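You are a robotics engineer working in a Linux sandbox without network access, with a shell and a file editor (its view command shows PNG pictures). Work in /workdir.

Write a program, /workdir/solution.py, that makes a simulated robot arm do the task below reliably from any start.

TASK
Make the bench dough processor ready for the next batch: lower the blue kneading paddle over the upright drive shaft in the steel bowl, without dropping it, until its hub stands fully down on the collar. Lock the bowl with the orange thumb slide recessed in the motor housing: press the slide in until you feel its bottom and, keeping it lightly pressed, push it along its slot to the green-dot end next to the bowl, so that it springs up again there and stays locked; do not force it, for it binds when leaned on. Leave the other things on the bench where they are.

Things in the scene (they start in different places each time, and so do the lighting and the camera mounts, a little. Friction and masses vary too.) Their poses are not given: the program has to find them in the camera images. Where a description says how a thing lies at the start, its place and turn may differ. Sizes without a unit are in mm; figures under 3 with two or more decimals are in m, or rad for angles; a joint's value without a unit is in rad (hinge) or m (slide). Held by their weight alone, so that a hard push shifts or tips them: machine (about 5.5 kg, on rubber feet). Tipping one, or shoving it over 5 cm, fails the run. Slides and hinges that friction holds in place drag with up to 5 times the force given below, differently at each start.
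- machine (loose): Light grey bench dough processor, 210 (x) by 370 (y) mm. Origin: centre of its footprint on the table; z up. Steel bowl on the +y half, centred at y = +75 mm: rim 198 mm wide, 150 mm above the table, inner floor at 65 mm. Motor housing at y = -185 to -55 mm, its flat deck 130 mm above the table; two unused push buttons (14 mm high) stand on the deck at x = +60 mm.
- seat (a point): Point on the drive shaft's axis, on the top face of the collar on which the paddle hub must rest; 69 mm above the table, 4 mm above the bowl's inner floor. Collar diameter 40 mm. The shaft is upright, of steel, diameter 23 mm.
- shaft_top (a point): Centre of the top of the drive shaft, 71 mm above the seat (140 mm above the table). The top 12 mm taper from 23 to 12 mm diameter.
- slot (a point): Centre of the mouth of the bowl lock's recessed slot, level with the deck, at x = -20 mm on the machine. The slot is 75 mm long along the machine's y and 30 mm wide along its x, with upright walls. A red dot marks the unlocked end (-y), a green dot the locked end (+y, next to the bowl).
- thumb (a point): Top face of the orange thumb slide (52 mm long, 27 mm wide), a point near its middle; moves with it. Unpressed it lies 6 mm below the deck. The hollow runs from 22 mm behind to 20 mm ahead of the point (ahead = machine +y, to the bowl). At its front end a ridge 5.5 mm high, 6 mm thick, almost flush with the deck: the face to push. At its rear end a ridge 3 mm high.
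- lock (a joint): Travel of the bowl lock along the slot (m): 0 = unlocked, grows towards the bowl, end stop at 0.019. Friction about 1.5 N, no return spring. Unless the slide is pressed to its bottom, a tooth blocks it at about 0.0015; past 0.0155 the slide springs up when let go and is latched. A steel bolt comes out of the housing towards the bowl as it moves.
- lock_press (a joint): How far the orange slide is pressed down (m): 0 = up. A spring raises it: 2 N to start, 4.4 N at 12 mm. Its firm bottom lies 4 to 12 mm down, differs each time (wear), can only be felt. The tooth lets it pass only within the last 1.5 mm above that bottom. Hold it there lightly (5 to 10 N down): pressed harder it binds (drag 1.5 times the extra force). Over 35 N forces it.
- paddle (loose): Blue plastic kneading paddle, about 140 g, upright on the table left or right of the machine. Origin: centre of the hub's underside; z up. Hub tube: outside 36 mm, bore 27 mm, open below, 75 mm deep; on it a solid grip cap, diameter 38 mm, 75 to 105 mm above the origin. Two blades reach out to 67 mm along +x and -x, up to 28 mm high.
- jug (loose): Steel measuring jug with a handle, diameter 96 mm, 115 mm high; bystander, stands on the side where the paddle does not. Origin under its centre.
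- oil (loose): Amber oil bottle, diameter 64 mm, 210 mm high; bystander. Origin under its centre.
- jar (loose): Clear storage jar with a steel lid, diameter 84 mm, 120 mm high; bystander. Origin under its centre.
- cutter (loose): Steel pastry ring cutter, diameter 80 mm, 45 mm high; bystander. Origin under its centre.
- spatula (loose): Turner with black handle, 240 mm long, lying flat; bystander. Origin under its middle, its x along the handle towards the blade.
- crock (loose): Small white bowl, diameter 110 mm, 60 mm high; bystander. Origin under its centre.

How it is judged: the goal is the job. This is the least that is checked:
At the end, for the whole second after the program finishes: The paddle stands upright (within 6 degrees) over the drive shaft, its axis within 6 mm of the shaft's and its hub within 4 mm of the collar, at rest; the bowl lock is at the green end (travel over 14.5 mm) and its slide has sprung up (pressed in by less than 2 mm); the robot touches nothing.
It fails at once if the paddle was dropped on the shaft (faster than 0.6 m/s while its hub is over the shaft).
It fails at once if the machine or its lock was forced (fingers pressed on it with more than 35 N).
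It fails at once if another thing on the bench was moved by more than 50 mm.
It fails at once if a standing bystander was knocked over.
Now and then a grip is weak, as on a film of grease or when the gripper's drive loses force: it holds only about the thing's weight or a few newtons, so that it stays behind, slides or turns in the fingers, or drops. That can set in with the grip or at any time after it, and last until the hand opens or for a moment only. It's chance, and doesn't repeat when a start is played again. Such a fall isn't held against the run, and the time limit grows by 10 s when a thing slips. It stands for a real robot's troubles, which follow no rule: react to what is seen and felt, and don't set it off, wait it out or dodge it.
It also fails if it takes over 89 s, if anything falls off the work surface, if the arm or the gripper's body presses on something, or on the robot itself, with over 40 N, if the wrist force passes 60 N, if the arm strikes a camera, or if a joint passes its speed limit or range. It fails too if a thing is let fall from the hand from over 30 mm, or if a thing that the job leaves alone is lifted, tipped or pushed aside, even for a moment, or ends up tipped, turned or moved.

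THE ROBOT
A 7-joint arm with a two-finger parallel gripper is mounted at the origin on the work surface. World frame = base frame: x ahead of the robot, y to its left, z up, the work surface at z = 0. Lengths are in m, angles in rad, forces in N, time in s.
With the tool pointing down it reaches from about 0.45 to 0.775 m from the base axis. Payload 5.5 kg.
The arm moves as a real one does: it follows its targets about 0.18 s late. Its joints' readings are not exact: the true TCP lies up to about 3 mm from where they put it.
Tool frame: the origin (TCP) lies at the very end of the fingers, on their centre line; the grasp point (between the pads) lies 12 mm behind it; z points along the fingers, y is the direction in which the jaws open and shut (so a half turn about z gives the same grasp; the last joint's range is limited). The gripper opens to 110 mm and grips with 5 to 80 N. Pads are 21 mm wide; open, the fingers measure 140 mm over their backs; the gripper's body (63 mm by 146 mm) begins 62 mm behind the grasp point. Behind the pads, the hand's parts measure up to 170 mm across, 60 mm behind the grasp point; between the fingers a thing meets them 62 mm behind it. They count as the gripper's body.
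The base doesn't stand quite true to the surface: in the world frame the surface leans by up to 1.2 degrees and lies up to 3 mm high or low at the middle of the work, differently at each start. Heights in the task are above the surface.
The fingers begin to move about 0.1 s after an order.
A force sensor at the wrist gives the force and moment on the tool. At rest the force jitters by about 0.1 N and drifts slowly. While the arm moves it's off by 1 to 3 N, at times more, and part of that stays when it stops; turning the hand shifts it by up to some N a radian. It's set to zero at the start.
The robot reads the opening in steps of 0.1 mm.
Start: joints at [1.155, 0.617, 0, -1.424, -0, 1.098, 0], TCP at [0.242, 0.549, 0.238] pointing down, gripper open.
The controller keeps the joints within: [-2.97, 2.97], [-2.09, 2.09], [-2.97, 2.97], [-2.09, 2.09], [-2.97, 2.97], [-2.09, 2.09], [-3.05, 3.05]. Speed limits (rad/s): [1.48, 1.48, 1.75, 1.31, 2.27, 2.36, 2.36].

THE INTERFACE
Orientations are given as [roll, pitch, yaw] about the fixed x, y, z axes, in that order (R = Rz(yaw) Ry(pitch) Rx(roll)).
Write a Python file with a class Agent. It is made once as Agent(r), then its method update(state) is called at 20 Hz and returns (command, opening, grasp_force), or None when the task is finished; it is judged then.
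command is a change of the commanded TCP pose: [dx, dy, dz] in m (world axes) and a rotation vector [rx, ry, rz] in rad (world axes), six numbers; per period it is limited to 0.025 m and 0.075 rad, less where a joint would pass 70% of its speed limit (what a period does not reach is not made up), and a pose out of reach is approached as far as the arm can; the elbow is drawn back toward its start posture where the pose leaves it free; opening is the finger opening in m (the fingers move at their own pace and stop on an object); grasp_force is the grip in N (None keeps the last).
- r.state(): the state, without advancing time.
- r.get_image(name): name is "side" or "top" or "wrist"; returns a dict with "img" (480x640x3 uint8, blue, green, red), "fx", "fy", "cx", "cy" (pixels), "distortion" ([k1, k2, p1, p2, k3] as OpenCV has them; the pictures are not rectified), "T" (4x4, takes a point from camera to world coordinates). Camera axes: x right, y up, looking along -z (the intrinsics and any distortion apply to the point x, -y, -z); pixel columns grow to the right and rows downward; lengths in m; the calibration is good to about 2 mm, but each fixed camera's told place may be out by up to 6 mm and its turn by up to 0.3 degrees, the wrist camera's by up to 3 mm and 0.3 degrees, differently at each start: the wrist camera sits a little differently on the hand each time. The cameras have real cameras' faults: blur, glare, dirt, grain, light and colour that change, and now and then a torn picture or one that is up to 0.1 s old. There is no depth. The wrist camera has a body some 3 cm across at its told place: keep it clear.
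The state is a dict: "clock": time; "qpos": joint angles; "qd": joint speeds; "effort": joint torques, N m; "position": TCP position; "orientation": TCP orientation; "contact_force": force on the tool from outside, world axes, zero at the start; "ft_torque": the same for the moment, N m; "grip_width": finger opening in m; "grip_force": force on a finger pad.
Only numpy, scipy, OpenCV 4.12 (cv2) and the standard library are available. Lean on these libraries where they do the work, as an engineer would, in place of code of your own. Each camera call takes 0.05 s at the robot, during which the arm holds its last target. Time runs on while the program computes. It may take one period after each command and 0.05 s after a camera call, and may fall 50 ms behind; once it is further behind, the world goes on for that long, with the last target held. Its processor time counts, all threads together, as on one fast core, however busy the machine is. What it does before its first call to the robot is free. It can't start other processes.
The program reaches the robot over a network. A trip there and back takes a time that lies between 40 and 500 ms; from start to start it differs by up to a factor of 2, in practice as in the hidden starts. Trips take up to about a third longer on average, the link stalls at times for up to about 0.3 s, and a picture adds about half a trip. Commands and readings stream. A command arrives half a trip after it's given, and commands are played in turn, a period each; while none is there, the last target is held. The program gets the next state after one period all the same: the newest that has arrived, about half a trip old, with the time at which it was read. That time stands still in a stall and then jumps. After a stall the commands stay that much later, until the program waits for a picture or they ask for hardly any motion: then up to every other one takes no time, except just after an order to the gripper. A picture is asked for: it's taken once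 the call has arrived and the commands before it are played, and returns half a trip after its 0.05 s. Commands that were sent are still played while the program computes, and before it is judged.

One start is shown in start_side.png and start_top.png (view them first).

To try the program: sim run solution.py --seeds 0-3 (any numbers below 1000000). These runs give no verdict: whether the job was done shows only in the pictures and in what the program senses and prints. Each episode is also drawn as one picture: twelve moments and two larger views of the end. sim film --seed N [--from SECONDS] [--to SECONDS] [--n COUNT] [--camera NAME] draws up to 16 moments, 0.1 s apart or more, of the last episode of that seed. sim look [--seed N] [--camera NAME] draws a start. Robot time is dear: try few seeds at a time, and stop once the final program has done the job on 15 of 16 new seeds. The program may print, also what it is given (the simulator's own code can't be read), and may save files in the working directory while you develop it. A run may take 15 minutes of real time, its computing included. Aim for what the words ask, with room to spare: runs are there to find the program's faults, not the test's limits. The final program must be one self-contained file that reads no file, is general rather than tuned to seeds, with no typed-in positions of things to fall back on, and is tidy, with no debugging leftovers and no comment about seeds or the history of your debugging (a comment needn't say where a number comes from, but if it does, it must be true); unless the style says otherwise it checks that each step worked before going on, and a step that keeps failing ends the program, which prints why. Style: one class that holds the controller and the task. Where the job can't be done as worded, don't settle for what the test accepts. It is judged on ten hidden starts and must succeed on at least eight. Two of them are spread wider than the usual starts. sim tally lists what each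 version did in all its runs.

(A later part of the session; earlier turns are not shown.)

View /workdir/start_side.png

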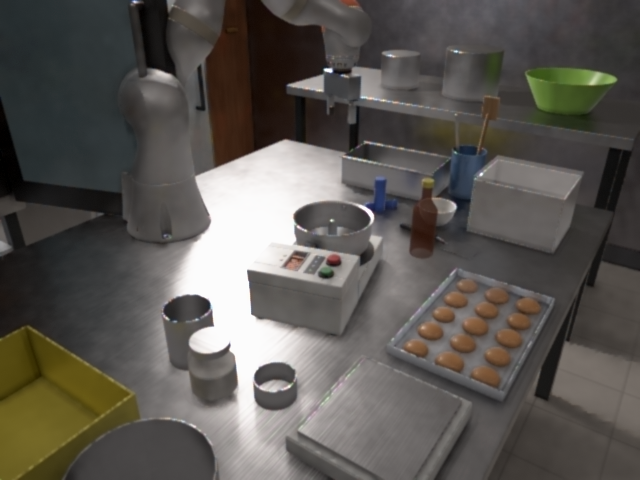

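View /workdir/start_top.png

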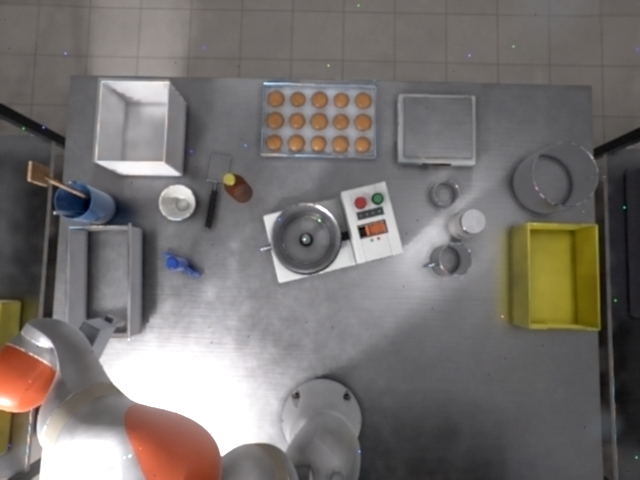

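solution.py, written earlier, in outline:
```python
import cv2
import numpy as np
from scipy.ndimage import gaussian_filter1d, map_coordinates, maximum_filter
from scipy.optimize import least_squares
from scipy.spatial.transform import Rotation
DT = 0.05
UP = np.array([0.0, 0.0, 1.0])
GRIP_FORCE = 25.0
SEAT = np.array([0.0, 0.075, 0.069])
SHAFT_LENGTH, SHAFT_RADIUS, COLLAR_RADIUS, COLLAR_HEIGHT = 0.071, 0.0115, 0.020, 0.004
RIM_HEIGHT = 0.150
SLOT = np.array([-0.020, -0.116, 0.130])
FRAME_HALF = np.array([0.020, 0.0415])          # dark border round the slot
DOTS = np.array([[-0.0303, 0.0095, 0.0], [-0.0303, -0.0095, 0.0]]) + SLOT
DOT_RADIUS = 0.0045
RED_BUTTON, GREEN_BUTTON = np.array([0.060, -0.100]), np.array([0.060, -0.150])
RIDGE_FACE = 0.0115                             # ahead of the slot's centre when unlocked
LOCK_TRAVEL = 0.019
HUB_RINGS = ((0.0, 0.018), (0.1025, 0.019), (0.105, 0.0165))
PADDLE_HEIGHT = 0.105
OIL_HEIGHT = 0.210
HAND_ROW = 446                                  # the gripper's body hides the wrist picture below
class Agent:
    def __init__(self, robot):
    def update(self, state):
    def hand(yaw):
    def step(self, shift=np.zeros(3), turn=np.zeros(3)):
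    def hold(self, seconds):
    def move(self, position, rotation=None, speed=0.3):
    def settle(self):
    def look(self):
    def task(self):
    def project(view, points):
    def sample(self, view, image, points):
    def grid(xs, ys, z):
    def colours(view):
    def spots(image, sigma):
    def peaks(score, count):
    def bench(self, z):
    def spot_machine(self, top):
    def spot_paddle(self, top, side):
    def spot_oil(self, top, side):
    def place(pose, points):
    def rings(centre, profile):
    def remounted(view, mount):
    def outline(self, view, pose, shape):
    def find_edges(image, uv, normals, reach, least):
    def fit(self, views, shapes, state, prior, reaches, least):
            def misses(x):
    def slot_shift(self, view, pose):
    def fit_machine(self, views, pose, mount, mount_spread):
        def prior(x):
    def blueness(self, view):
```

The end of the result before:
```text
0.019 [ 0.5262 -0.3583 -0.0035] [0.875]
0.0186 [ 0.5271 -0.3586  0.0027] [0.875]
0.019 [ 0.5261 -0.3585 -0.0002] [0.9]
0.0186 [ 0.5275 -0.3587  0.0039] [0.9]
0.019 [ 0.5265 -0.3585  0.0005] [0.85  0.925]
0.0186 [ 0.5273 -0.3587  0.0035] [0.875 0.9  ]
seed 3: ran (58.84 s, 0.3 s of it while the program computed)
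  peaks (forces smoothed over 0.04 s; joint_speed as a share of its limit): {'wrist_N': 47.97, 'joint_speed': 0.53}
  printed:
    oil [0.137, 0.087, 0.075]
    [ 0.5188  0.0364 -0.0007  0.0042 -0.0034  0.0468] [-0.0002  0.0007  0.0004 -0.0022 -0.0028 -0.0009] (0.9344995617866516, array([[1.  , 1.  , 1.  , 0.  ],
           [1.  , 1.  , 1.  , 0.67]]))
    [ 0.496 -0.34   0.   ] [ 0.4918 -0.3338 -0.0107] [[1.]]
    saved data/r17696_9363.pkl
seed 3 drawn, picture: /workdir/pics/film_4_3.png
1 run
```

```bash
cd /workdir; cat > show.py <<'E'
import sys,pickle,cv2,numpy as np
D,L=pickle.load(open(sys.argv[1],'rb'))
I=[d['img'] for d in D if d['cam']=='wrist' or len(sys.argv)>2]
I+=[I[0]*0]*(-len(I)%3)
cv2.imwrite('m.png',np.vstack([np.hstack(I[k:k+3]) for k in range(0,len(I),3)]))
E
cat > tr.py <<'E'
import sys,pickle,numpy as np
np.set_printoptions(precision=2,suppress=True,linewidth=170,floatmode='fixed')
D,L=pickle.load(open(sys.argv[1],'rb')); a,b,n=float(sys.argv[2]),float(sys.argv[3]),int(sys.argv[4])
for st,p,o in L[::n]:
    if a<=st['clock']<=b: print('%.2f'%st['clock'],p*1e3,(st['position']-p)*1e3,st['contact_force'],st['ft_torque'],'%.1f %.1f'%(st['grip_width']*1e3,st['grip_force']))
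E
python3 show.py data/r17696_9363.pkl; python3 tr.py data/r17696_9363.pkl 13 60 5; python3 -c "import matplotlib"
```

View /workdir/m.png

```text
13.20 [ 491.84 -333.76   66.30] [ 0.03 -0.04  0.11] [-0.97  0.10  4.26] [0.17 0.17 0.00] 37.5 25.0
13.45 [ 491.84 -333.76   66.30] [ 0.03 -0.04  0.12] [-1.07  0.13  4.12] [0.15 0.17 0.01] 37.5 25.0
14.13 [ 491.84 -333.76   92.06] [  0.00  -0.09 -25.63] [-1.48 -0.31  4.54] [0.03 0.26 0.01] 37.5 25.0
14.38 [ 491.84 -333.76  155.59] [ -0.10   0.13 -87.09] [ 0.04  0.05 -2.81] [ 0.01  0.00 -0.01] 37.5 25.0
14.64 [ 491.84 -333.76  222.97] [   0.02   -0.03 -122.15] [-0.13 -0.74 -3.11] [0.00 0.00 0.01] 37.5 25.0
14.89 [ 491.84 -333.76  258.22] [  0.54  -0.30 -94.50] [-0.32 -0.70 -1.19] [ 0.00 -0.01 -0.01] 37.5 25.0
15.13 [ 491.84 -333.76  259.30] [  0.58  -0.33 -35.03] [0.04 0.70 0.20] [0.00 0.01 0.01] 37.5 25.0
15.39 [ 491.87 -333.26  259.31] [ 0.16 -0.62 -4.01] [ 0.44  0.28 -0.79] [-0.01 -0.00  0.01] 37.5 25.0
16.06 [ 492.76 -316.11  259.67] [ -0.95 -17.63  -0.43] [ 0.15 -0.36 -1.74] [-0.01 -0.01  0.01] 37.5 25.0
16.32 [ 494.84 -276.30  260.50] [ -2.90 -54.71  -1.21] [-0.00 -1.15 -1.57] [-0.05  0.00 -0.01] 37.5 25.0
16.56 [ 497.86 -218.24  261.71] [ -4.84 -93.69  -2.02] [ 0.08 -1.31 -1.64] [-0.07  0.00  0.00] 37.5 25.0
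16.82 [ 501.50 -148.35  263.16] [  -5.94 -120.86   -2.54] [ 0.08 -1.12 -1.81] [-0.06 -0.01  0.01] 37.5 25.0
17.07 [505.36 -74.36 264.70] [  -6.37 -135.69   -2.82] [-0.37  0.06 -1.14] [-0.03 -0.00 -0.01] 37.5 25.0
17.32 [509.00  -4.47 266.16] [  -6.14 -135.56   -2.82] [ 0.26 -1.31 -2.84] [0.01 0.01 0.01] 37.5 25.0
17.56 [512.02  53.59 267.37] [  -5.44 -122.91   -2.58] [-0.90  0.00 -1.20] [-0.00 -0.00 -0.01] 37.5 25.0
17.80 [514.10  93.40 268.20] [ -4.21 -96.36  -2.04] [ 0.49  0.64 -0.81] [ 0.03 -0.00  0.02] 37.5 25.0
18.07 [514.99 110.55 268.55] [ -2.35 -54.17  -1.17] [-0.40  0.12 -1.31] [ 0.04 -0.01  0.01] 37.5 25.0
18.32 [515.02 111.05 245.34] [ -0.73 -17.59  22.81] [ 0.64  1.38 -0.84] [0.06 0.01 0.00] 37.5 25.0
18.57 [515.02 111.05 230.57] [-0.03 -2.07 36.75] [0.39 0.53 0.16] [ 0.04 -0.00  0.01] 37.5 25.0
18.81 [515.02 111.05 230.57] [ 0.08 -0.15 13.26] [-0.21 -0.01 -3.26] [ 0.00 -0.00 -0.00] 37.5 25.0
19.49 [515.02 111.05 227.57] [-0.03 -0.01  2.96] [-0.15 -0.30 -1.40] [ 0.00 -0.00  0.01] 37.5 25.0
19.74 [515.02 111.05 222.57] [-0.02 -0.01  7.77] [ 0.24 -0.17 -1.17] [-0.01 -0.01  0.01] 37.5 25.0
19.99 [515.02 111.05 217.57] [-0.03 -0.01  9.14] [ 0.01  0.13 -1.48] [-0.00 -0.01  0.00] 37.5 25.0
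20.24 [515.02 111.05 212.57] [-0.03 -0.00  9.25] [-0.17 -0.10 -1.82] [0.00 0.00 0.01] 37.5 25.0
20.49 [515.02 111.05 207.57] [-0.03 -0.01  9.34] [ 0.02 -0.30 -1.29] [ 0.01 -0.01 -0.01] 37.5 25.0
20.74 [515.02 111.05 202.57] [-0.03 -0.00  9.42] [-0.61 -0.44 -1.65] [ 0.00 -0.01  0.01] 37.5 25.0
20.98 [515.02 111.05 197.57] [-0.03 -0.00  9.76] [ 0.20  0.11 -1.71] [ 0.01 -0.02 -0.01] 37.5 25.0
21.24 [515.02 111.05 192.57] [-0.04 -0.01  9.42] [-0.17  0.26 -1.42] [0.00 0.01 0.01] 37.5 25.0
21.48 [515.02 111.05 187.57] [-0.11 -0.02  9.58] [-0.62 -0.00 -1.01] [-0.01  0.32  0.00] 37.5 25.0
21.74 [515.02 111.05 182.57] [-0.17 -0.03  9.39] [-1.08 -0.28 -1.17] [-0.01  0.39  0.01] 37.5 25.0
21.99 [515.02 111.05 177.57] [-0.17 -0.03  9.38] [-1.51  0.10 -1.72] [-0.02  0.38  0.01] 37.5 25.0
22.24 [515.02 111.05 172.57] [-0.18 -0.03  9.38] [-1.58 -0.17 -1.41] [-0.03  0.41 -0.01] 37.5 25.0
22.49 [515.02 111.05 167.57] [-0.18 -0.02  9.39] [-1.94 -0.06 -1.12] [-0.02  0.42  0.00] 37.5 25.0
22.74 [515.02 111.05 162.57] [-0.20 -0.03  9.38] [-1.00 -0.02 -0.99] [-0.02  0.42 -0.01] 37.5 25.0
22.99 [515.02 111.05 157.57] [-0.20 -0.02  9.38] [-1.53 -0.30 -1.29] [-0.01  0.42 -0.01] 37.5 25.0
23.24 [515.02 111.05 154.97] [-0.21 -0.02  6.98] [-1.76  0.12 -1.34] [-0.01  0.44 -0.00] 37.5 25.0
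23.49 [515.02 111.05 153.97] [-0.23 -0.03  3.08] [-1.84 -0.24 -1.36] [-0.03  0.46 -0.00] 37.5 25.0
23.74 [515.02 111.05 152.97] [-0.23 -0.03  1.90] [-1.95  0.11 -1.27] [-0.02  0.46 -0.00] 37.5 25.0
23.99 [515.02 111.05 151.97] [-0.23 -0.02  1.83] [-2.06 -0.17 -1.00] [-0.01  0.47  0.01] 37.5 25.0
24.24 [515.02 111.05 150.97] [-0.23 -0.03  1.83] [-2.02  0.08 -0.96] [-0.01  0.47  0.01] 37.5 25.0
24.48 [515.02 111.05 149.97] [-0.22 -0.03  1.87] [-2.06 -0.19 -0.95] [-0.01  0.47 -0.00] 37.5 25.0
24.74 [515.02 111.05 148.97] [-0.23 -0.02  1.83] [-2.07 -0.38 -1.10] [ 0.00  0.48 -0.00] 37.5 25.0
24.99 [515.02 111.05 147.97] [-0.23 -0.02  1.83] [-2.24  0.11 -1.35] [-0.01  0.48  0.00] 37.5 25.0
25.23 [515.02 111.05 146.97] [-0.23 -0.02  1.86] [-1.94  0.19 -1.26] [-0.02  0.47 -0.00] 37.5 25.0
25.49 [515.02 111.05 145.97] [-0.23 -0.03  1.83] [-1.94 -0.23 -1.26] [-0.03  0.48 -0.00] 37.5 25.0
25.74 [515.02 111.05 144.97] [-0.24 -0.03  1.83] [-2.16  0.04 -1.21] [-0.01  0.48 -0.01] 37.5 25.0
25.99 [515.02 111.05 143.97] [-0.23 -0.03  1.83] [-2.08  0.10 -1.41] [-0.03  0.48  0.01] 37.5 25.0
26.24 [515.02 111.05 142.97] [-0.24 -0.03  1.82] [-2.35 -0.11 -1.23] [-0.01  0.48 -0.01] 37.5 25.0
26.49 [515.02 111.05 141.97] [-0.24 -0.03  1.83] [-1.99 -0.16 -1.04] [-0.00  0.50  0.01] 37.5 25.0
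26.74 [515.02 111.05 140.97] [-0.24 -0.03  1.83] [-2.18 -0.13 -1.25] [-0.02  0.49 -0.00] 37.5 25.0
26.99 [515.02 111.05 139.97] [-0.24 -0.03  1.83] [-1.76 -0.30 -1.08] [-0.01  0.47 -0.01] 37.5 25.0
27.24 [515.02 111.05 138.97] [-0.24 -0.03  1.83] [-2.13 -0.27 -1.26] [-0.02  0.48 -0.00] 37.5 25.0
27.49 [515.02 111.05 137.97] [-0.24 -0.04  1.83] [-2.09 -0.15 -1.30] [-0.01  0.47  0.01] 37.5 25.0
27.74 [515.02 111.05 136.97] [-0.23 -0.03  1.83] [-1.96 -0.34 -1.47] [-0.02  0.48 -0.01] 37.5 25.0
27.99 [515.02 111.05 136.97] [-0.06 -0.00  1.34] [-8.29 -2.13 25.47] [-0.31  1.57 -0.00] 37.5 25.0
28.24 [515.02 111.05 136.97] [0.11 0.00 1.05] [-12.68  -3.16  43.41] [-0.58  2.39 -0.02] 37.5 25.0
28.49 [515.02 111.05 136.97] [0.15 0.01 1.02] [-13.17  -3.42  45.59] [-0.61  2.49 -0.01] 37.5 25.0
28.74 [515.02 111.05 136.97] [0.14 0.01 1.01] [-13.46  -3.54  45.75] [-0.60  2.50 -0.01] 37.5 25.0
28.98 [515.02 111.05 136.97] [0.14 0.01 1.01] [-13.32  -3.40  45.74] [-0.60  2.50 -0.02] 37.5 25.0
29.24 [515.02 111.05 136.97] [0.07 0.01 0.15] [-0.12 -0.20 -0.39] [-0.00  0.02  0.00] 54.4 0.0
29.49 [515.02 111.05 136.97] [-0.00 -0.01 -0.00] [-0.13 -0.17 -0.01] [-0.01 -0.01  0.01] 60.0 0.0
29.73 [515.02 111.05 168.61] [  0.00  -0.01 -31.65] [-0.16 -0.19  0.09] [-0.01 -0.00  0.00] 60.0 0.0
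29.99 [515.02 111.05 226.32] [ -0.10  -0.01 -87.97] [-0.10 -0.30 -1.53] [-0.00  0.00 -0.00] 60.0 0.0
30.24 [509.26  89.93 236.89] [  6.08  21.18 -59.88] [-0.29 -0.60  0.48] [-0.00  0.01  0.01] 60.0 0.0
30.48 [492.24  27.51 261.52] [ 23.07  82.95 -40.53] [0.24 0.29 0.51] [ 0.06 -0.01  0.00] 60.0 0.0
30.74 [480.60 -15.19 278.36] [ 26.85  97.24 -38.87] [ 0.97  0.89 -0.29] [ 0.08 -0.03  0.01] 60.0 0.0
30.99 [480.22 -16.58 278.91] [ 11.86  40.24 -15.92] [-0.03 -0.62  0.61] [-0.06  0.00  0.01] 60.0 0.0
31.24 [480.69 -18.06 277.49] [ 1.24  6.52 -0.58] [-0.30 -0.78  0.56] [-0.07  0.03 -0.00] 53.2 0.0
31.93 [493.74 -58.10 238.80] [-13.52  41.49  40.11] [ 0.01  0.02 -0.33] [-0.00 -0.01  0.00] 0.4 0.0
32.17 [503.89 -89.27 208.68] [-20.64  64.37  62.14] [-1.11  1.59  1.93] [ 0.10  0.05 -0.00] 0.4 0.0
32.41 [503.89 -89.27 208.68] [-8.31 27.79 26.78] [-0.17 -1.38 -0.44] [-0.03 -0.02  0.01] 0.4 0.0
33.10 [503.89 -89.26 207.52] [-0.01  0.02  1.19] [ 0.24 -0.06  0.10] [-0.00 -0.01 -0.00] 0.4 0.0
33.34 [503.94 -89.21 195.20] [-0.05 -0.06 13.47] [0.04 0.11 0.11] [0.00 0.00 0.00] 0.4 0.0
33.59 [504.01 -89.12 173.50] [-0.07 -0.15 32.53] [ 0.24 -0.32  0.41] [ 0.00 -0.00  0.00] 0.4 0.0
33.85 [504.09 -89.02 150.09] [-0.07 -0.20 42.43] [-0.33  0.91  0.16] [ 0.00 -0.00  0.00] 0.4 0.0
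34.10 [504.14 -88.95 133.26] [-0.02 -0.19 38.20] [ 0.42 -0.35 -0.01] [-0.00  0.01  0.01] 0.4 0.0
34.34 [504.16 -88.93 128.68] [-0.00 -0.11 21.07] [ 0.33 -0.08 -0.70] [ 0.00  0.00 -0.01] 0.4 0.0
34.59 [504.16 -88.93 128.68] [-0.03 -0.03  5.23] [ 0.06 -0.16 -0.71] [-0.01  0.00  0.01] 0.4 0.0
34.84 [504.16 -88.93 128.68] [-0.03 -0.00  0.46] [ 0.27 -0.16  0.03] [0.00 0.00 0.01] 0.4 0.0
35.09 [504.16 -88.93 128.68] [ 0.00 -0.00  0.03] [-0.07 -0.15  0.07] [-0.00 -0.00  0.00] 0.4 0.0
35.34 [504.16 -88.93 128.53] [-0.00 -0.00  0.15] [0.09 0.04 0.04] [0.01 0.00 0.00] 0.4 0.0
35.60 [504.16 -88.93 127.78] [-0.00  0.01  0.90] [-0.09 -0.25 -0.21] [ 0.01 -0.01  0.01] 0.4 0.0
35.85 [504.16 -88.93 127.03] [-0.00 -0.00  1.38] [-0.11 -0.07 -0.11] [ 0.00 -0.01  0.00] 0.4 0.0
36.10 [504.16 -88.93 126.28] [ 0.01 -0.01  1.45] [ 0.06 -0.06 -0.17] [ 0.00 -0.00  0.01] 0.4 0.0
36.34 [504.16 -88.93 125.53] [-0.00  0.00  1.47] [-0.18  0.04 -0.03] [-0.00 -0.01 -0.00] 0.4 0.0
36.60 [504.16 -88.93 124.78] [-0.01  0.00  1.45] [-0.06 -0.12 -0.12] [ 0.01 -0.01 -0.01] 0.4 0.0
36.85 [504.16 -88.93 124.03] [-0.00 -0.00  1.45] [-0.12 -0.08 -0.07] [-0.00  0.00 -0.00] 0.4 0.0
37.10 [504.16 -88.93 123.28] [-0.01 -0.00  1.45] [ 0.18 -0.16 -0.02] [ 0.01 -0.01 -0.00] 0.4 0.0
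37.35 [504.16 -88.93 122.53] [-0.00 -0.01  1.45] [ 0.11 -0.09  0.12] [ 0.01 -0.01 -0.01] 0.4 0.0
37.58 [504.16 -88.93 121.78] [ 0.00 -0.00  1.50] [0.23 0.03 0.03] [ 0.01 -0.01 -0.00] 0.4 0.0
37.85 [504.16 -88.93 121.03] [-0.01 -0.00  1.44] [ 0.12 -0.38 -0.03] [ 0.01 -0.00  0.02] 0.4 0.0
38.10 [504.16 -88.93 120.28] [ 0.02 -0.00  1.48] [-0.57 -0.01  1.60] [ 0.03  0.03 -0.00] 0.4 0.9
38.35 [504.16 -88.93 119.53] [0.03 0.00 1.49] [-0.27  0.13  1.94] [0.04 0.02 0.02] 0.4 0.9
38.60 [504.16 -88.93 118.78] [0.05 0.01 1.50] [-0.11 -0.03  2.07] [0.04 0.01 0.01] 0.4 1.0
38.85 [504.16 -88.93 118.03] [0.05 0.01 1.50] [0.03 0.01 2.07] [ 0.05 -0.01  0.01] 0.4 1.1
39.10 [504.16 -88.93 117.28] [0.06 0.01 1.51] [ 0.06 -0.21  2.69] [ 0.06 -0.00  0.00] 0.4 1.2
39.34 [504.16 -88.93 116.53] [0.07 0.01 1.54] [0.47 0.37 2.58] [ 0.08 -0.02  0.01] 0.4 1.2
39.60 [504.16 -88.93 115.78] [0.09 0.00 1.52] [0.11 0.23 2.34] [ 0.09 -0.05 -0.00] 0.4 1.3
39.85 [504.16 -88.93 115.03] [0.10 0.00 1.53] [-0.08  0.20  2.80] [ 0.08 -0.04 -0.00] 0.4 1.4
40.10 [504.16 -88.93 114.28] [ 0.10 -0.01  1.53] [ 0.12 -0.30  2.91] [ 0.05 -0.06 -0.01] 0.4 1.5
40.34 [504.16 -88.93 113.53] [ 0.11 -0.03  1.57] [ 0.22 -0.20  3.15] [-0.00 -0.07  0.01] 0.4 1.5
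40.58 [504.16 -88.93 112.78] [ 0.12 -0.03  1.59] [ 0.01 -0.49  3.13] [ 0.02 -0.09 -0.01] 0.4 1.6
40.83 [504.16 -88.93 112.03] [ 0.13 -0.02  1.60] [0.23 0.03 3.61] [ 0.03 -0.09 -0.01] 0.4 1.7
41.10 [504.16 -88.93 111.28] [ 0.14 -0.02  1.56] [ 0.41 -0.25  3.61] [ 0.04 -0.10 -0.00] 0.4 1.8
41.35 [504.16 -88.93 110.53] [ 0.15 -0.01  1.57] [ 0.53 -0.18  3.84] [ 0.05 -0.12 -0.00] 0.4 1.8
41.60 [504.16 -88.93 109.78] [ 0.16 -0.01  1.64] [0.74 0.06 3.70] [ 0.07 -0.15 -0.00] 0.4 1.9
41.85 [504.16 -88.93 109.03] [ 0.17 -0.01  1.65] [ 0.62 -0.14  4.00] [ 0.07 -0.14 -0.02] 0.4 2.0
42.10 [504.16 -88.93 108.73] [ 0.25 -0.02  1.34] [-1.12  0.34 13.03] [0.17 0.15 0.02] 0.4 6.3
42.35 [504.16 -88.93 108.73] [ 0.35 -0.03  0.85] [-3.88  1.03 24.21] [0.33 0.59 0.01] 0.4 12.2
42.59 [504.16 -88.93 108.73] [ 0.38 -0.03  0.66] [-4.75  1.27 27.64] [0.36 0.74 0.01] 0.4 13.8
42.84 [504.16 -88.93 108.73] [ 0.39 -0.04  0.64] [-4.76  0.98 27.72] [0.37 0.76 0.01] 0.4 13.9
43.09 [504.16 -88.93 108.73] [ 0.39 -0.03  0.64] [-4.62  1.29 27.81] [0.37 0.75 0.01] 0.4 13.9
43.35 [504.16 -88.93 108.73] [ 0.39 -0.03  0.64] [-4.69  1.24 27.76] [0.37 0.77 0.01] 0.4 13.9
43.59 [504.16 -88.93 108.80] [ 0.39 -0.03  0.57] [-4.67  1.10 27.75] [0.37 0.76 0.01] 0.4 13.9
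43.84 [504.16 -88.93 108.93] [ 0.39 -0.03  0.44] [-4.56  0.99 27.51] [0.35 0.75 0.02] 0.4 13.9
44.10 [504.16 -88.93 109.05] [ 0.35 -0.03  0.38] [-4.66  1.04 26.25] [0.36 0.76 0.02] 0.4 13.1
44.35 [504.16 -88.93 109.18] [ 0.34 -0.02  0.33] [-4.20  1.23 24.24] [0.34 0.66 0.00] 0.4 12.2
44.60 [504.16 -88.93 109.30] [ 0.32 -0.03  0.29] [-3.83  0.70 22.49] [0.32 0.60 0.00] 0.4 11.3
44.85 [504.16 -88.93 109.43] [ 0.30 -0.02  0.25] [-3.54  0.64 20.48] [0.30 0.53 0.01] 0.4 10.3
45.10 [504.16 -88.93 109.55] [ 0.29 -0.01  0.21] [-3.04  0.59 18.54] [0.28 0.47 0.03] 0.4 9.4
45.34 [504.16 -88.93 109.68] [ 0.28 -0.01  0.17] [-2.99  0.70 16.90] [0.24 0.38 0.00] 0.4 8.5
45.60 [504.16 -88.93 109.80] [ 0.26 -0.02  0.13] [-2.31  0.62 14.96] [0.22 0.32 0.00] 0.4 7.5
45.85 [504.16 -88.93 109.93] [ 0.23 -0.01  0.09] [-1.67  0.57 13.13] [ 0.20  0.25 -0.00] 0.4 6.6
46.10 [504.16 -88.93 110.05] [ 0.22 -0.01  0.04] [-1.29  0.48 11.26] [0.18 0.18 0.00] 0.4 5.7
46.35 [504.16 -88.93 110.18] [ 0.20 -0.01  0.01] [-1.06  0.44  9.28] [0.15 0.11 0.01] 0.4 4.8
46.60 [504.16 -88.93 110.25] [ 0.19 -0.02  0.02] [-0.44  0.20  7.54] [ 0.13  0.03 -0.00] 0.4 3.9
46.84 [504.16 -88.93 110.25] [ 0.17 -0.01  0.11] [-0.19  0.19  5.82] [ 0.11 -0.02 -0.00] 0.4 3.0
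47.10 [504.16 -88.93 110.25] [ 0.16 -0.01  0.14] [-0.10  0.18  5.12] [ 0.09 -0.05 -0.00] 0.4 2.6
47.35 [504.16 -88.93 110.25] [ 0.16 -0.01  0.15] [0.14 0.19 5.05] [ 0.09 -0.06  0.01] 0.4 2.6
47.60 [504.14 -88.53 110.26] [ 0.18 -0.41  0.15] [0.04 0.30 5.01] [ 0.10 -0.07  0.00] 0.4 2.6
47.85 [504.09 -87.53 110.26] [ 0.23 -1.40  0.15] [ 0.34 -0.02  4.89] [ 0.09 -0.05  0.01] 0.4 2.6
48.10 [504.04 -86.53 110.26] [ 0.30 -2.05  0.16] [ 0.48 -3.67  4.48] [-0.66 -0.16 -0.04] 0.4 2.3
48.34 [504.00 -85.53 110.27] [ 0.31 -2.26  0.16] [ 0.48 -4.45  4.23] [-0.89 -0.16 -0.03] 0.4 2.2
48.60 [503.95 -84.53 110.27] [ 0.30 -2.24  0.16] [ 0.53 -4.43  4.52] [-0.89 -0.15 -0.04] 0.4 2.2
48.84 [503.90 -83.53 110.28] [ 0.30 -2.26  0.16] [ 0.66 -4.71  4.48] [-0.90 -0.14 -0.04] 0.4 2.2
49.09 [503.86 -82.53 110.28] [ 0.29 -2.27  0.16] [ 0.48 -4.81  4.33] [-0.90 -0.15 -0.03] 0.4 2.3
49.35 [503.81 -81.54 110.28] [ 0.29 -2.23  0.15] [ 0.49 -4.81  4.34] [-0.91 -0.14 -0.04] 0.4 2.3
49.60 [503.76 -80.54 110.29] [ 0.29 -2.24  0.16] [ 0.35 -4.79  4.43] [-0.91 -0.14 -0.02] 0.4 2.3
49.85 [503.72 -79.54 110.29] [ 0.29 -2.24  0.15] [ 0.38 -4.98  4.59] [-0.90 -0.13 -0.03] 0.4 2.3
50.10 [503.67 -78.54 110.30] [ 0.29 -2.24  0.16] [ 0.60 -5.01  4.42] [-0.92 -0.13 -0.04] 0.4 2.3
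50.34 [503.62 -77.54 110.30] [ 0.29 -2.26  0.15] [ 0.44 -4.70  4.54] [-0.90 -0.12 -0.03] 0.4 2.3
50.60 [503.58 -76.54 110.31] [ 0.28 -2.23  0.15] [ 0.48 -4.76  4.62] [-0.92 -0.12 -0.04] 0.4 2.3
50.85 [503.53 -75.54 110.31] [ 0.28 -2.24  0.15] [ 0.38 -4.84  4.63] [-0.91 -0.10 -0.04] 0.4 2.3
51.10 [503.48 -74.54 110.31] [ 0.28 -2.24  0.15] [ 0.20 -4.83  4.59] [-0.91 -0.11 -0.04] 0.4 2.3
51.34 [503.44 -73.54 110.32] [ 0.27 -2.27  0.15] [ 0.17 -4.88  4.81] [-0.92 -0.10 -0.03] 0.4 2.3
51.60 [503.39 -72.55 110.32] [ 0.27 -2.24  0.15] [ 0.43 -4.82  4.49] [-0.92 -0.10 -0.03] 0.4 2.3
51.85 [503.34 -71.55 110.33] [ 0.27 -2.23  0.15] [ 0.21 -4.99  4.49] [-0.93 -0.09 -0.03] 0.4 2.4
52.10 [503.29 -70.55 110.33] [ 0.27 -2.24  0.15] [ 0.12 -4.82  4.88] [-0.92 -0.09 -0.04] 0.4 2.4
52.35 [503.25 -69.55 110.33] [ 0.27 -2.24  0.15] [ 0.28 -4.92  4.70] [-0.93 -0.08 -0.03] 0.4 2.4
52.60 [503.20 -68.55 110.34] [ 0.27 -2.24  0.15] [ 0.14 -4.69  4.67] [-0.93 -0.07 -0.03] 0.4 2.4
52.85 [503.15 -67.55 110.34] [ 0.26 -2.24  0.15] [ 0.19 -4.69  4.64] [-0.94 -0.07 -0.03] 0.4 2.4
53.10 [503.11 -66.55 110.35] [ 0.26 -2.24  0.15] [-0.09 -4.91  5.08] [-0.95 -0.04 -0.04] 0.4 2.4
53.35 [503.06 -65.55 110.35] [ 0.25 -2.24  0.15] [ 0.18 -4.76  4.99] [-0.94 -0.04 -0.03] 0.4 2.4
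53.59 [503.01 -64.55 110.35] [ 0.25 -2.27  0.15] [-0.06 -5.17  4.49] [-0.94 -0.04 -0.03] 0.4 2.4
53.85 [502.99 -63.96 110.36] [ 0.22 -1.84  0.14] [-0.06 -5.05  4.60] [-0.94 -0.03 -0.03] 0.4 2.4
54.10 [502.99 -63.96 110.36] [ 0.19 -1.00  0.15] [ 0.09 -8.47  4.04] [-1.67 -0.07 -0.03] 0.4 4.1
54.35 [502.99 -63.96 110.36] [ 0.18 -0.78  0.16] [  0.20 -11.10   4.04] [-2.18 -0.09 -0.02] 0.4 5.6
54.59 [502.99 -63.96 110.36] [ 0.18 -0.76  0.16] [  0.22 -11.18   3.98] [-2.23 -0.08 -0.02] 0.4 5.7
54.85 [502.99 -63.97 110.69] [ 0.19 -0.75 -0.18] [  0.14 -11.25   4.26] [-2.23 -0.08 -0.02] 0.4 5.7
55.10 [502.99 -64.11 114.28] [ 0.18 -0.61 -3.76] [  0.08 -11.01   4.04] [-2.23 -0.10 -0.01] 0.4 5.7
55.35 [503.00 -64.37 120.68] [ 0.12 -0.38 -9.34] [ -0.06 -11.26   4.01] [-2.20 -0.04 -0.01] 0.4 5.6
55.60 [503.02 -64.65 127.80] [  0.06  -0.22 -12.67] [ -0.46 -10.54   2.93] [-2.11  0.05 -0.00] 0.4 5.2
55.84 [503.03 -64.87 133.30] [ -0.01  -0.14 -12.16] [-0.96 -8.84  1.78] [-1.82  0.18  0.00] 0.4 4.5
56.10 [503.03 -64.95 135.35] [-0.05  0.15 -7.24] [ 0.33 -0.14 -0.30] [ 0.01 -0.01 -0.01] 0.4 0.0
56.34 [485.73 -75.36 178.34] [ 17.31  10.48 -45.18] [-0.28 -0.21  0.09] [-0.01 -0.01  0.01] 0.4 0.0
56.60 [473.55 -82.68 208.61] [ 27.56  16.71 -69.05] [ 0.80  1.53 -2.19] [ 0.03 -0.05  0.01] 0.4 0.0
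56.85 [473.55 -82.68 208.61] [ 10.94   6.12 -25.85] [-0.09 -0.79  0.92] [-0.02  0.02  0.01] 0.4 0.0
Traceback (most recent call last):
  File "<string>", line 1, in <module>
    import matplotlib
ModuleNotFoundError: No module named 'matplotlib'
```

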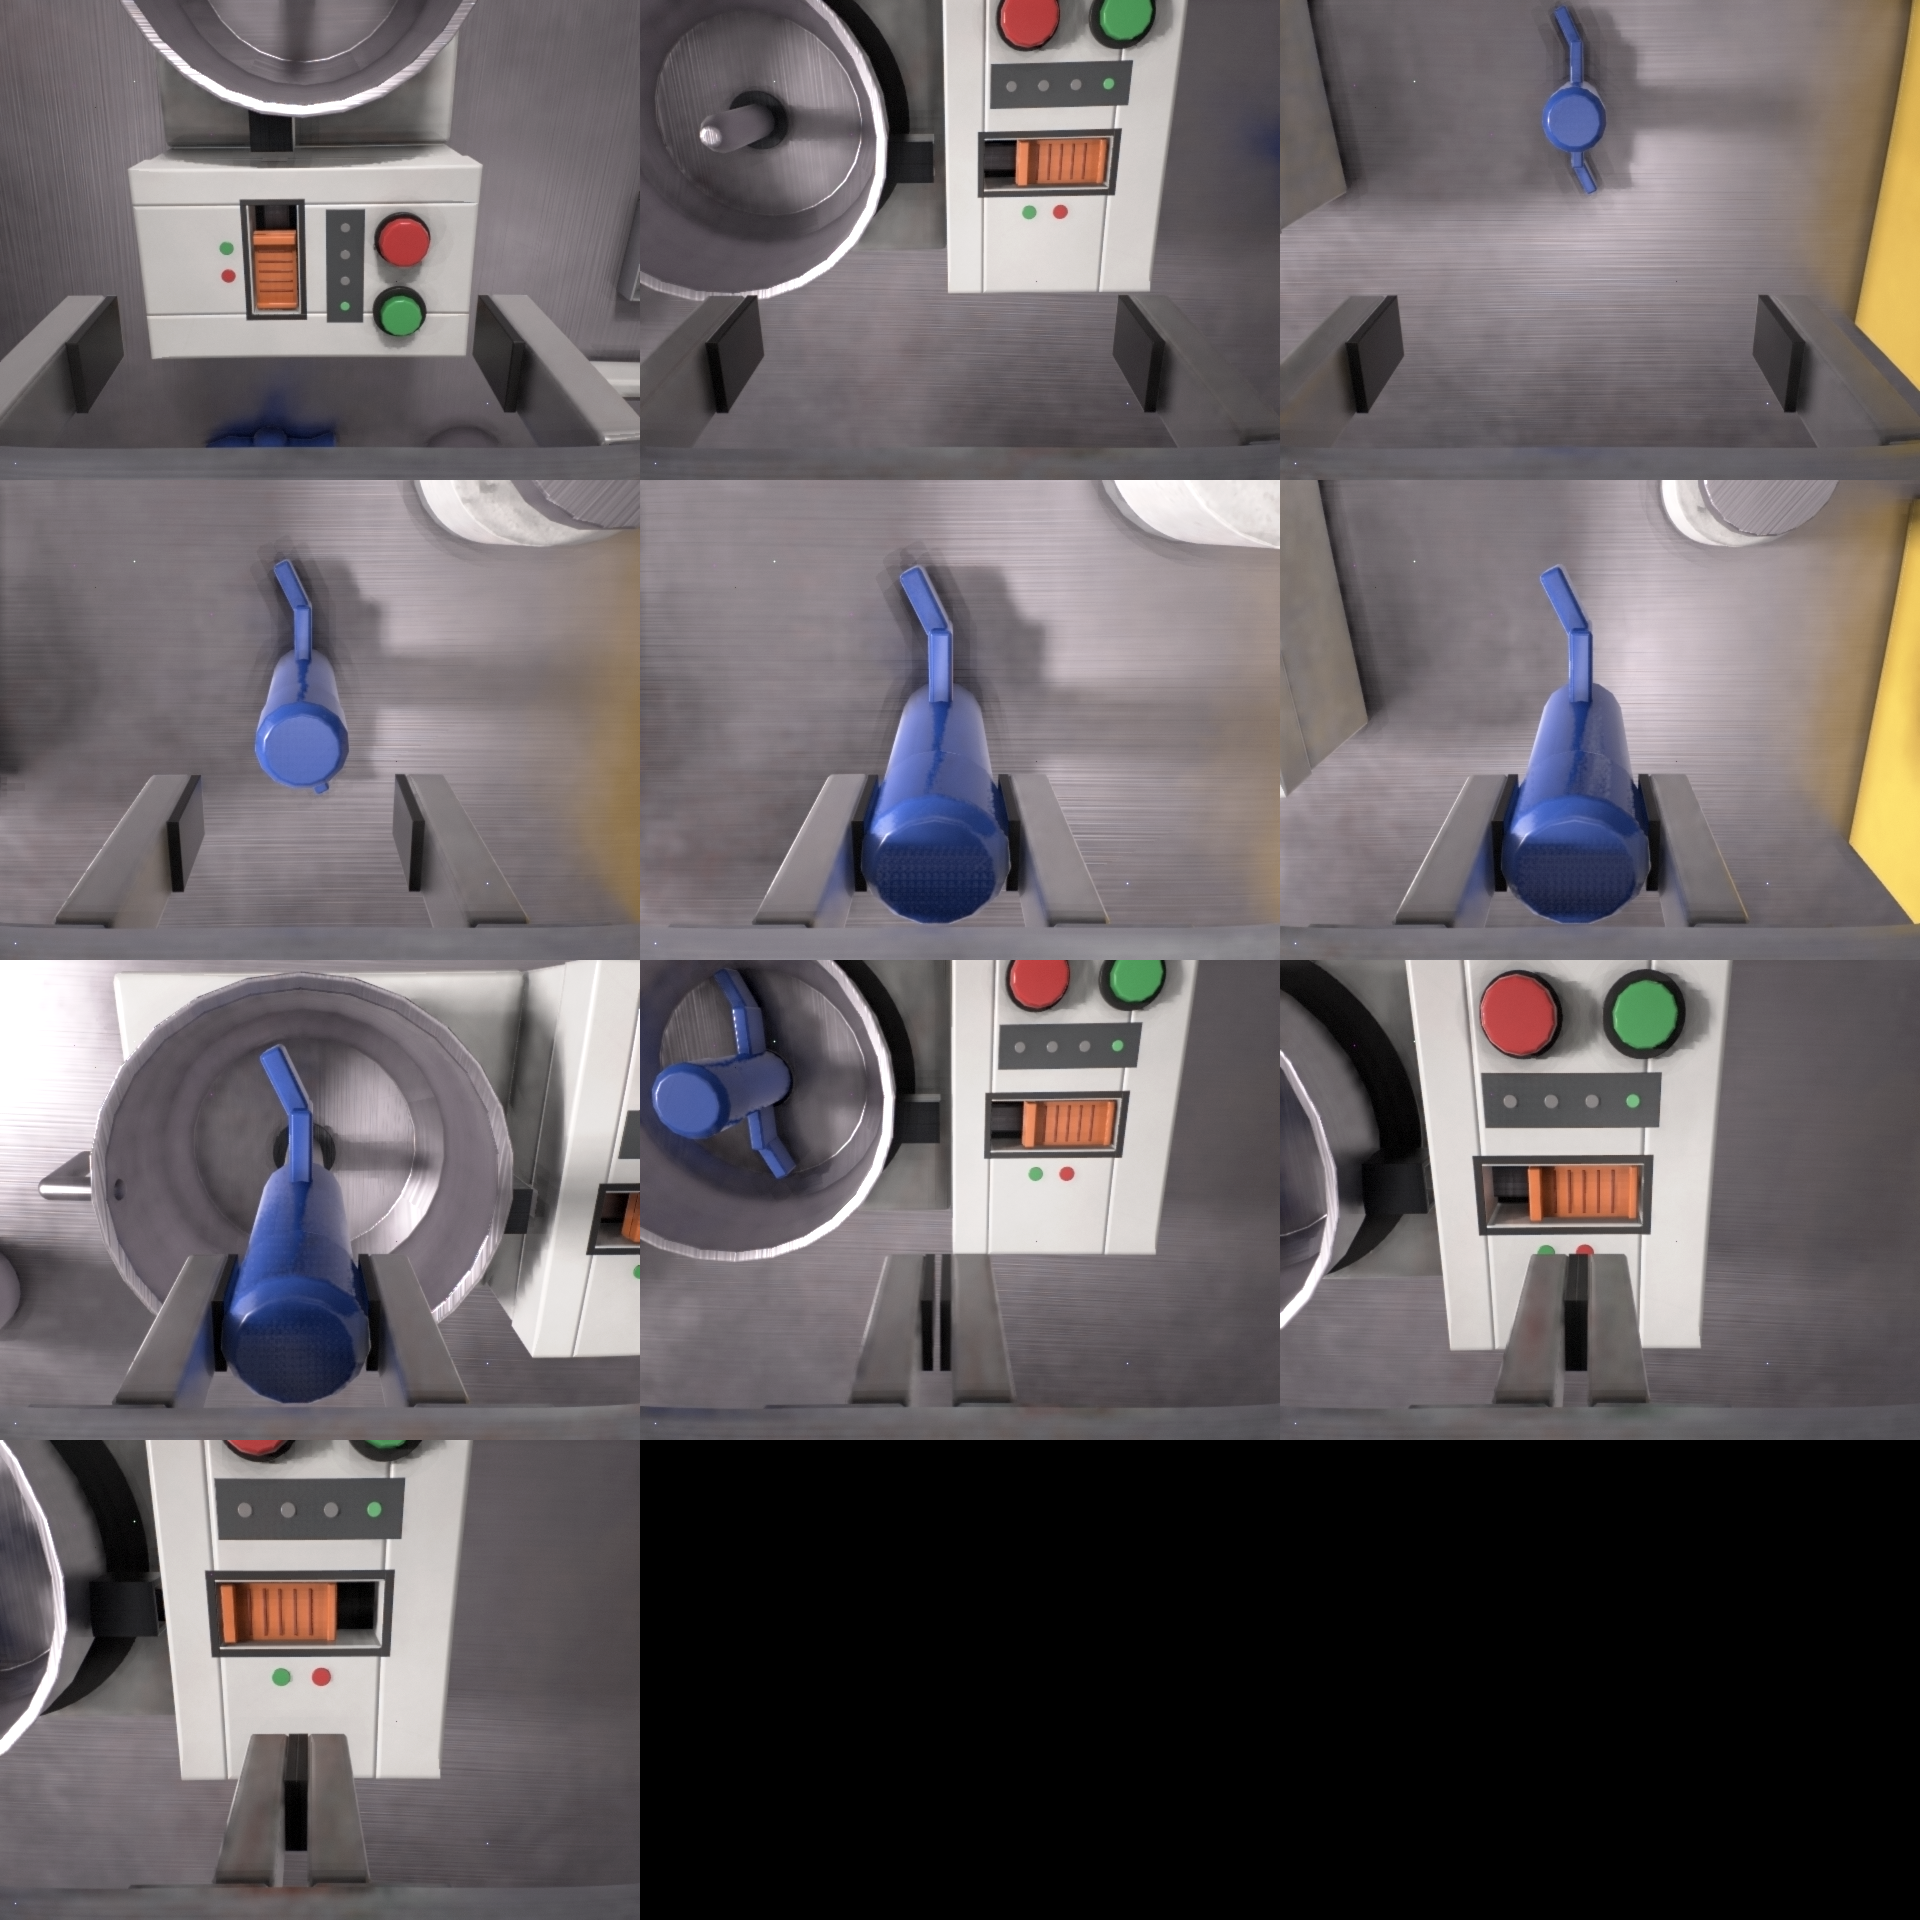

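```bash
cd /workdir; cat > t4.py <<'E'
import cv2,numpy as np,pickle,time
from solution import *
np.set_printoptions(precision=4,suppress=True,linewidth=150)
D,l=pickle.load(open('data/r17696_9363.pkl','rb')); a=Agent.__new__(Agent)
m=a.spot_machine(D[0]); pose,mount=a.fit_machine(D[2:4],m,np.zeros(6),np.r_[[.002]*3,[.003]*3]); print(a.place(pose,SEAT))
V=[a.remounted(d,mount) for d in D[4:10]]
for v in V: v['edges']=a.blueness(v)
ring=a.rings(0,[(.1,.019)]); hull=a.rings(0,[(0,.018),(.075,.019),(.1,.019),(.105,.016)]);cap=a.rings(0,[(.075,.019),(.1,.019),(.105,.016)])
O=[]
for vs,p0 in ((V[:1],[.4918,-.3338,-.005]),(V[1:2],[.4918,-.3338,-.005]),(V[:2],[.4918,-.3338,-.005]),(V[2:3],[.4918,-.3338,-.005]),(V[3:4],[.4918,-.3338,.188]),(V[4:5],[.515,.111,.159]),(V[5:6],[.515,.111,.069])):
  for sh in (ring,cap,hull):
    s,q=a.fit(vs,[sh],np.r_[p0,np.zeros(9)],lambda x:np.r_[x[2]-p0[2],x[3:]/1e-5],(12,6,3,2),.04); print(s[:3]*1e3,q.ravel())
  print()
  v=vs[-1]
  if len(vs)==1: O.append(cv2.cvtColor((v['edges']*200+30).clip(0,255).astype('u1'),8))
cv2.imwrite('m.png',np.vstack([np.hstack(O[:3]),np.hstack(O[3:6])]))
E
python3 t4.py
```

View /workdir/m.png

```text
[0.515  0.111  0.0686]
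[ 491.793  -333.7485  -11.1034] [1.]
[ 490.9821 -333.5152  -14.9047] [0.9762]
[ 491.1587 -333.5465  -14.203 ] [0.7556]

[ 491.2869 -333.9646   -7.3665] [0.95]
[ 489.7993 -333.7033  -10.2455] [0.56]
[ 490.1838 -333.7484   -9.5741] [0.3714]

[ 491.9361 -334.0013   -6.1779] [0.925 0.95 ]
[ 491.2399 -333.8126   -7.7257] [0.7857 0.52  ]
[ 491.4885 -333.8394   -7.2794] [0.6667 0.3857]

[ 490.9991 -333.7583   -5.6422] [0.5125]
[ 496.205  -334.0629   -1.3914] [0.4537]
[ 494.9725 -333.9602   -2.7286] [0.3359]

[ 491.4646 -333.7302  187.3778] [0.575]
[ 496.271  -334.0167  191.3062] [0.4722]
[ 494.7429 -333.9741  189.6926] [0.4122]

[514.1604 110.9715 158.7952] [0.5]
[520.2118 110.7822 164.0684] [0.4722]
[519.2073 110.5998 163.0382] [0.4621]

[515.1659 109.0752  73.0611] [0.95]
[513.2455 114.3987  64.3063] [0.566]
[514.8951 108.5359  73.5586] [0.4359]
```

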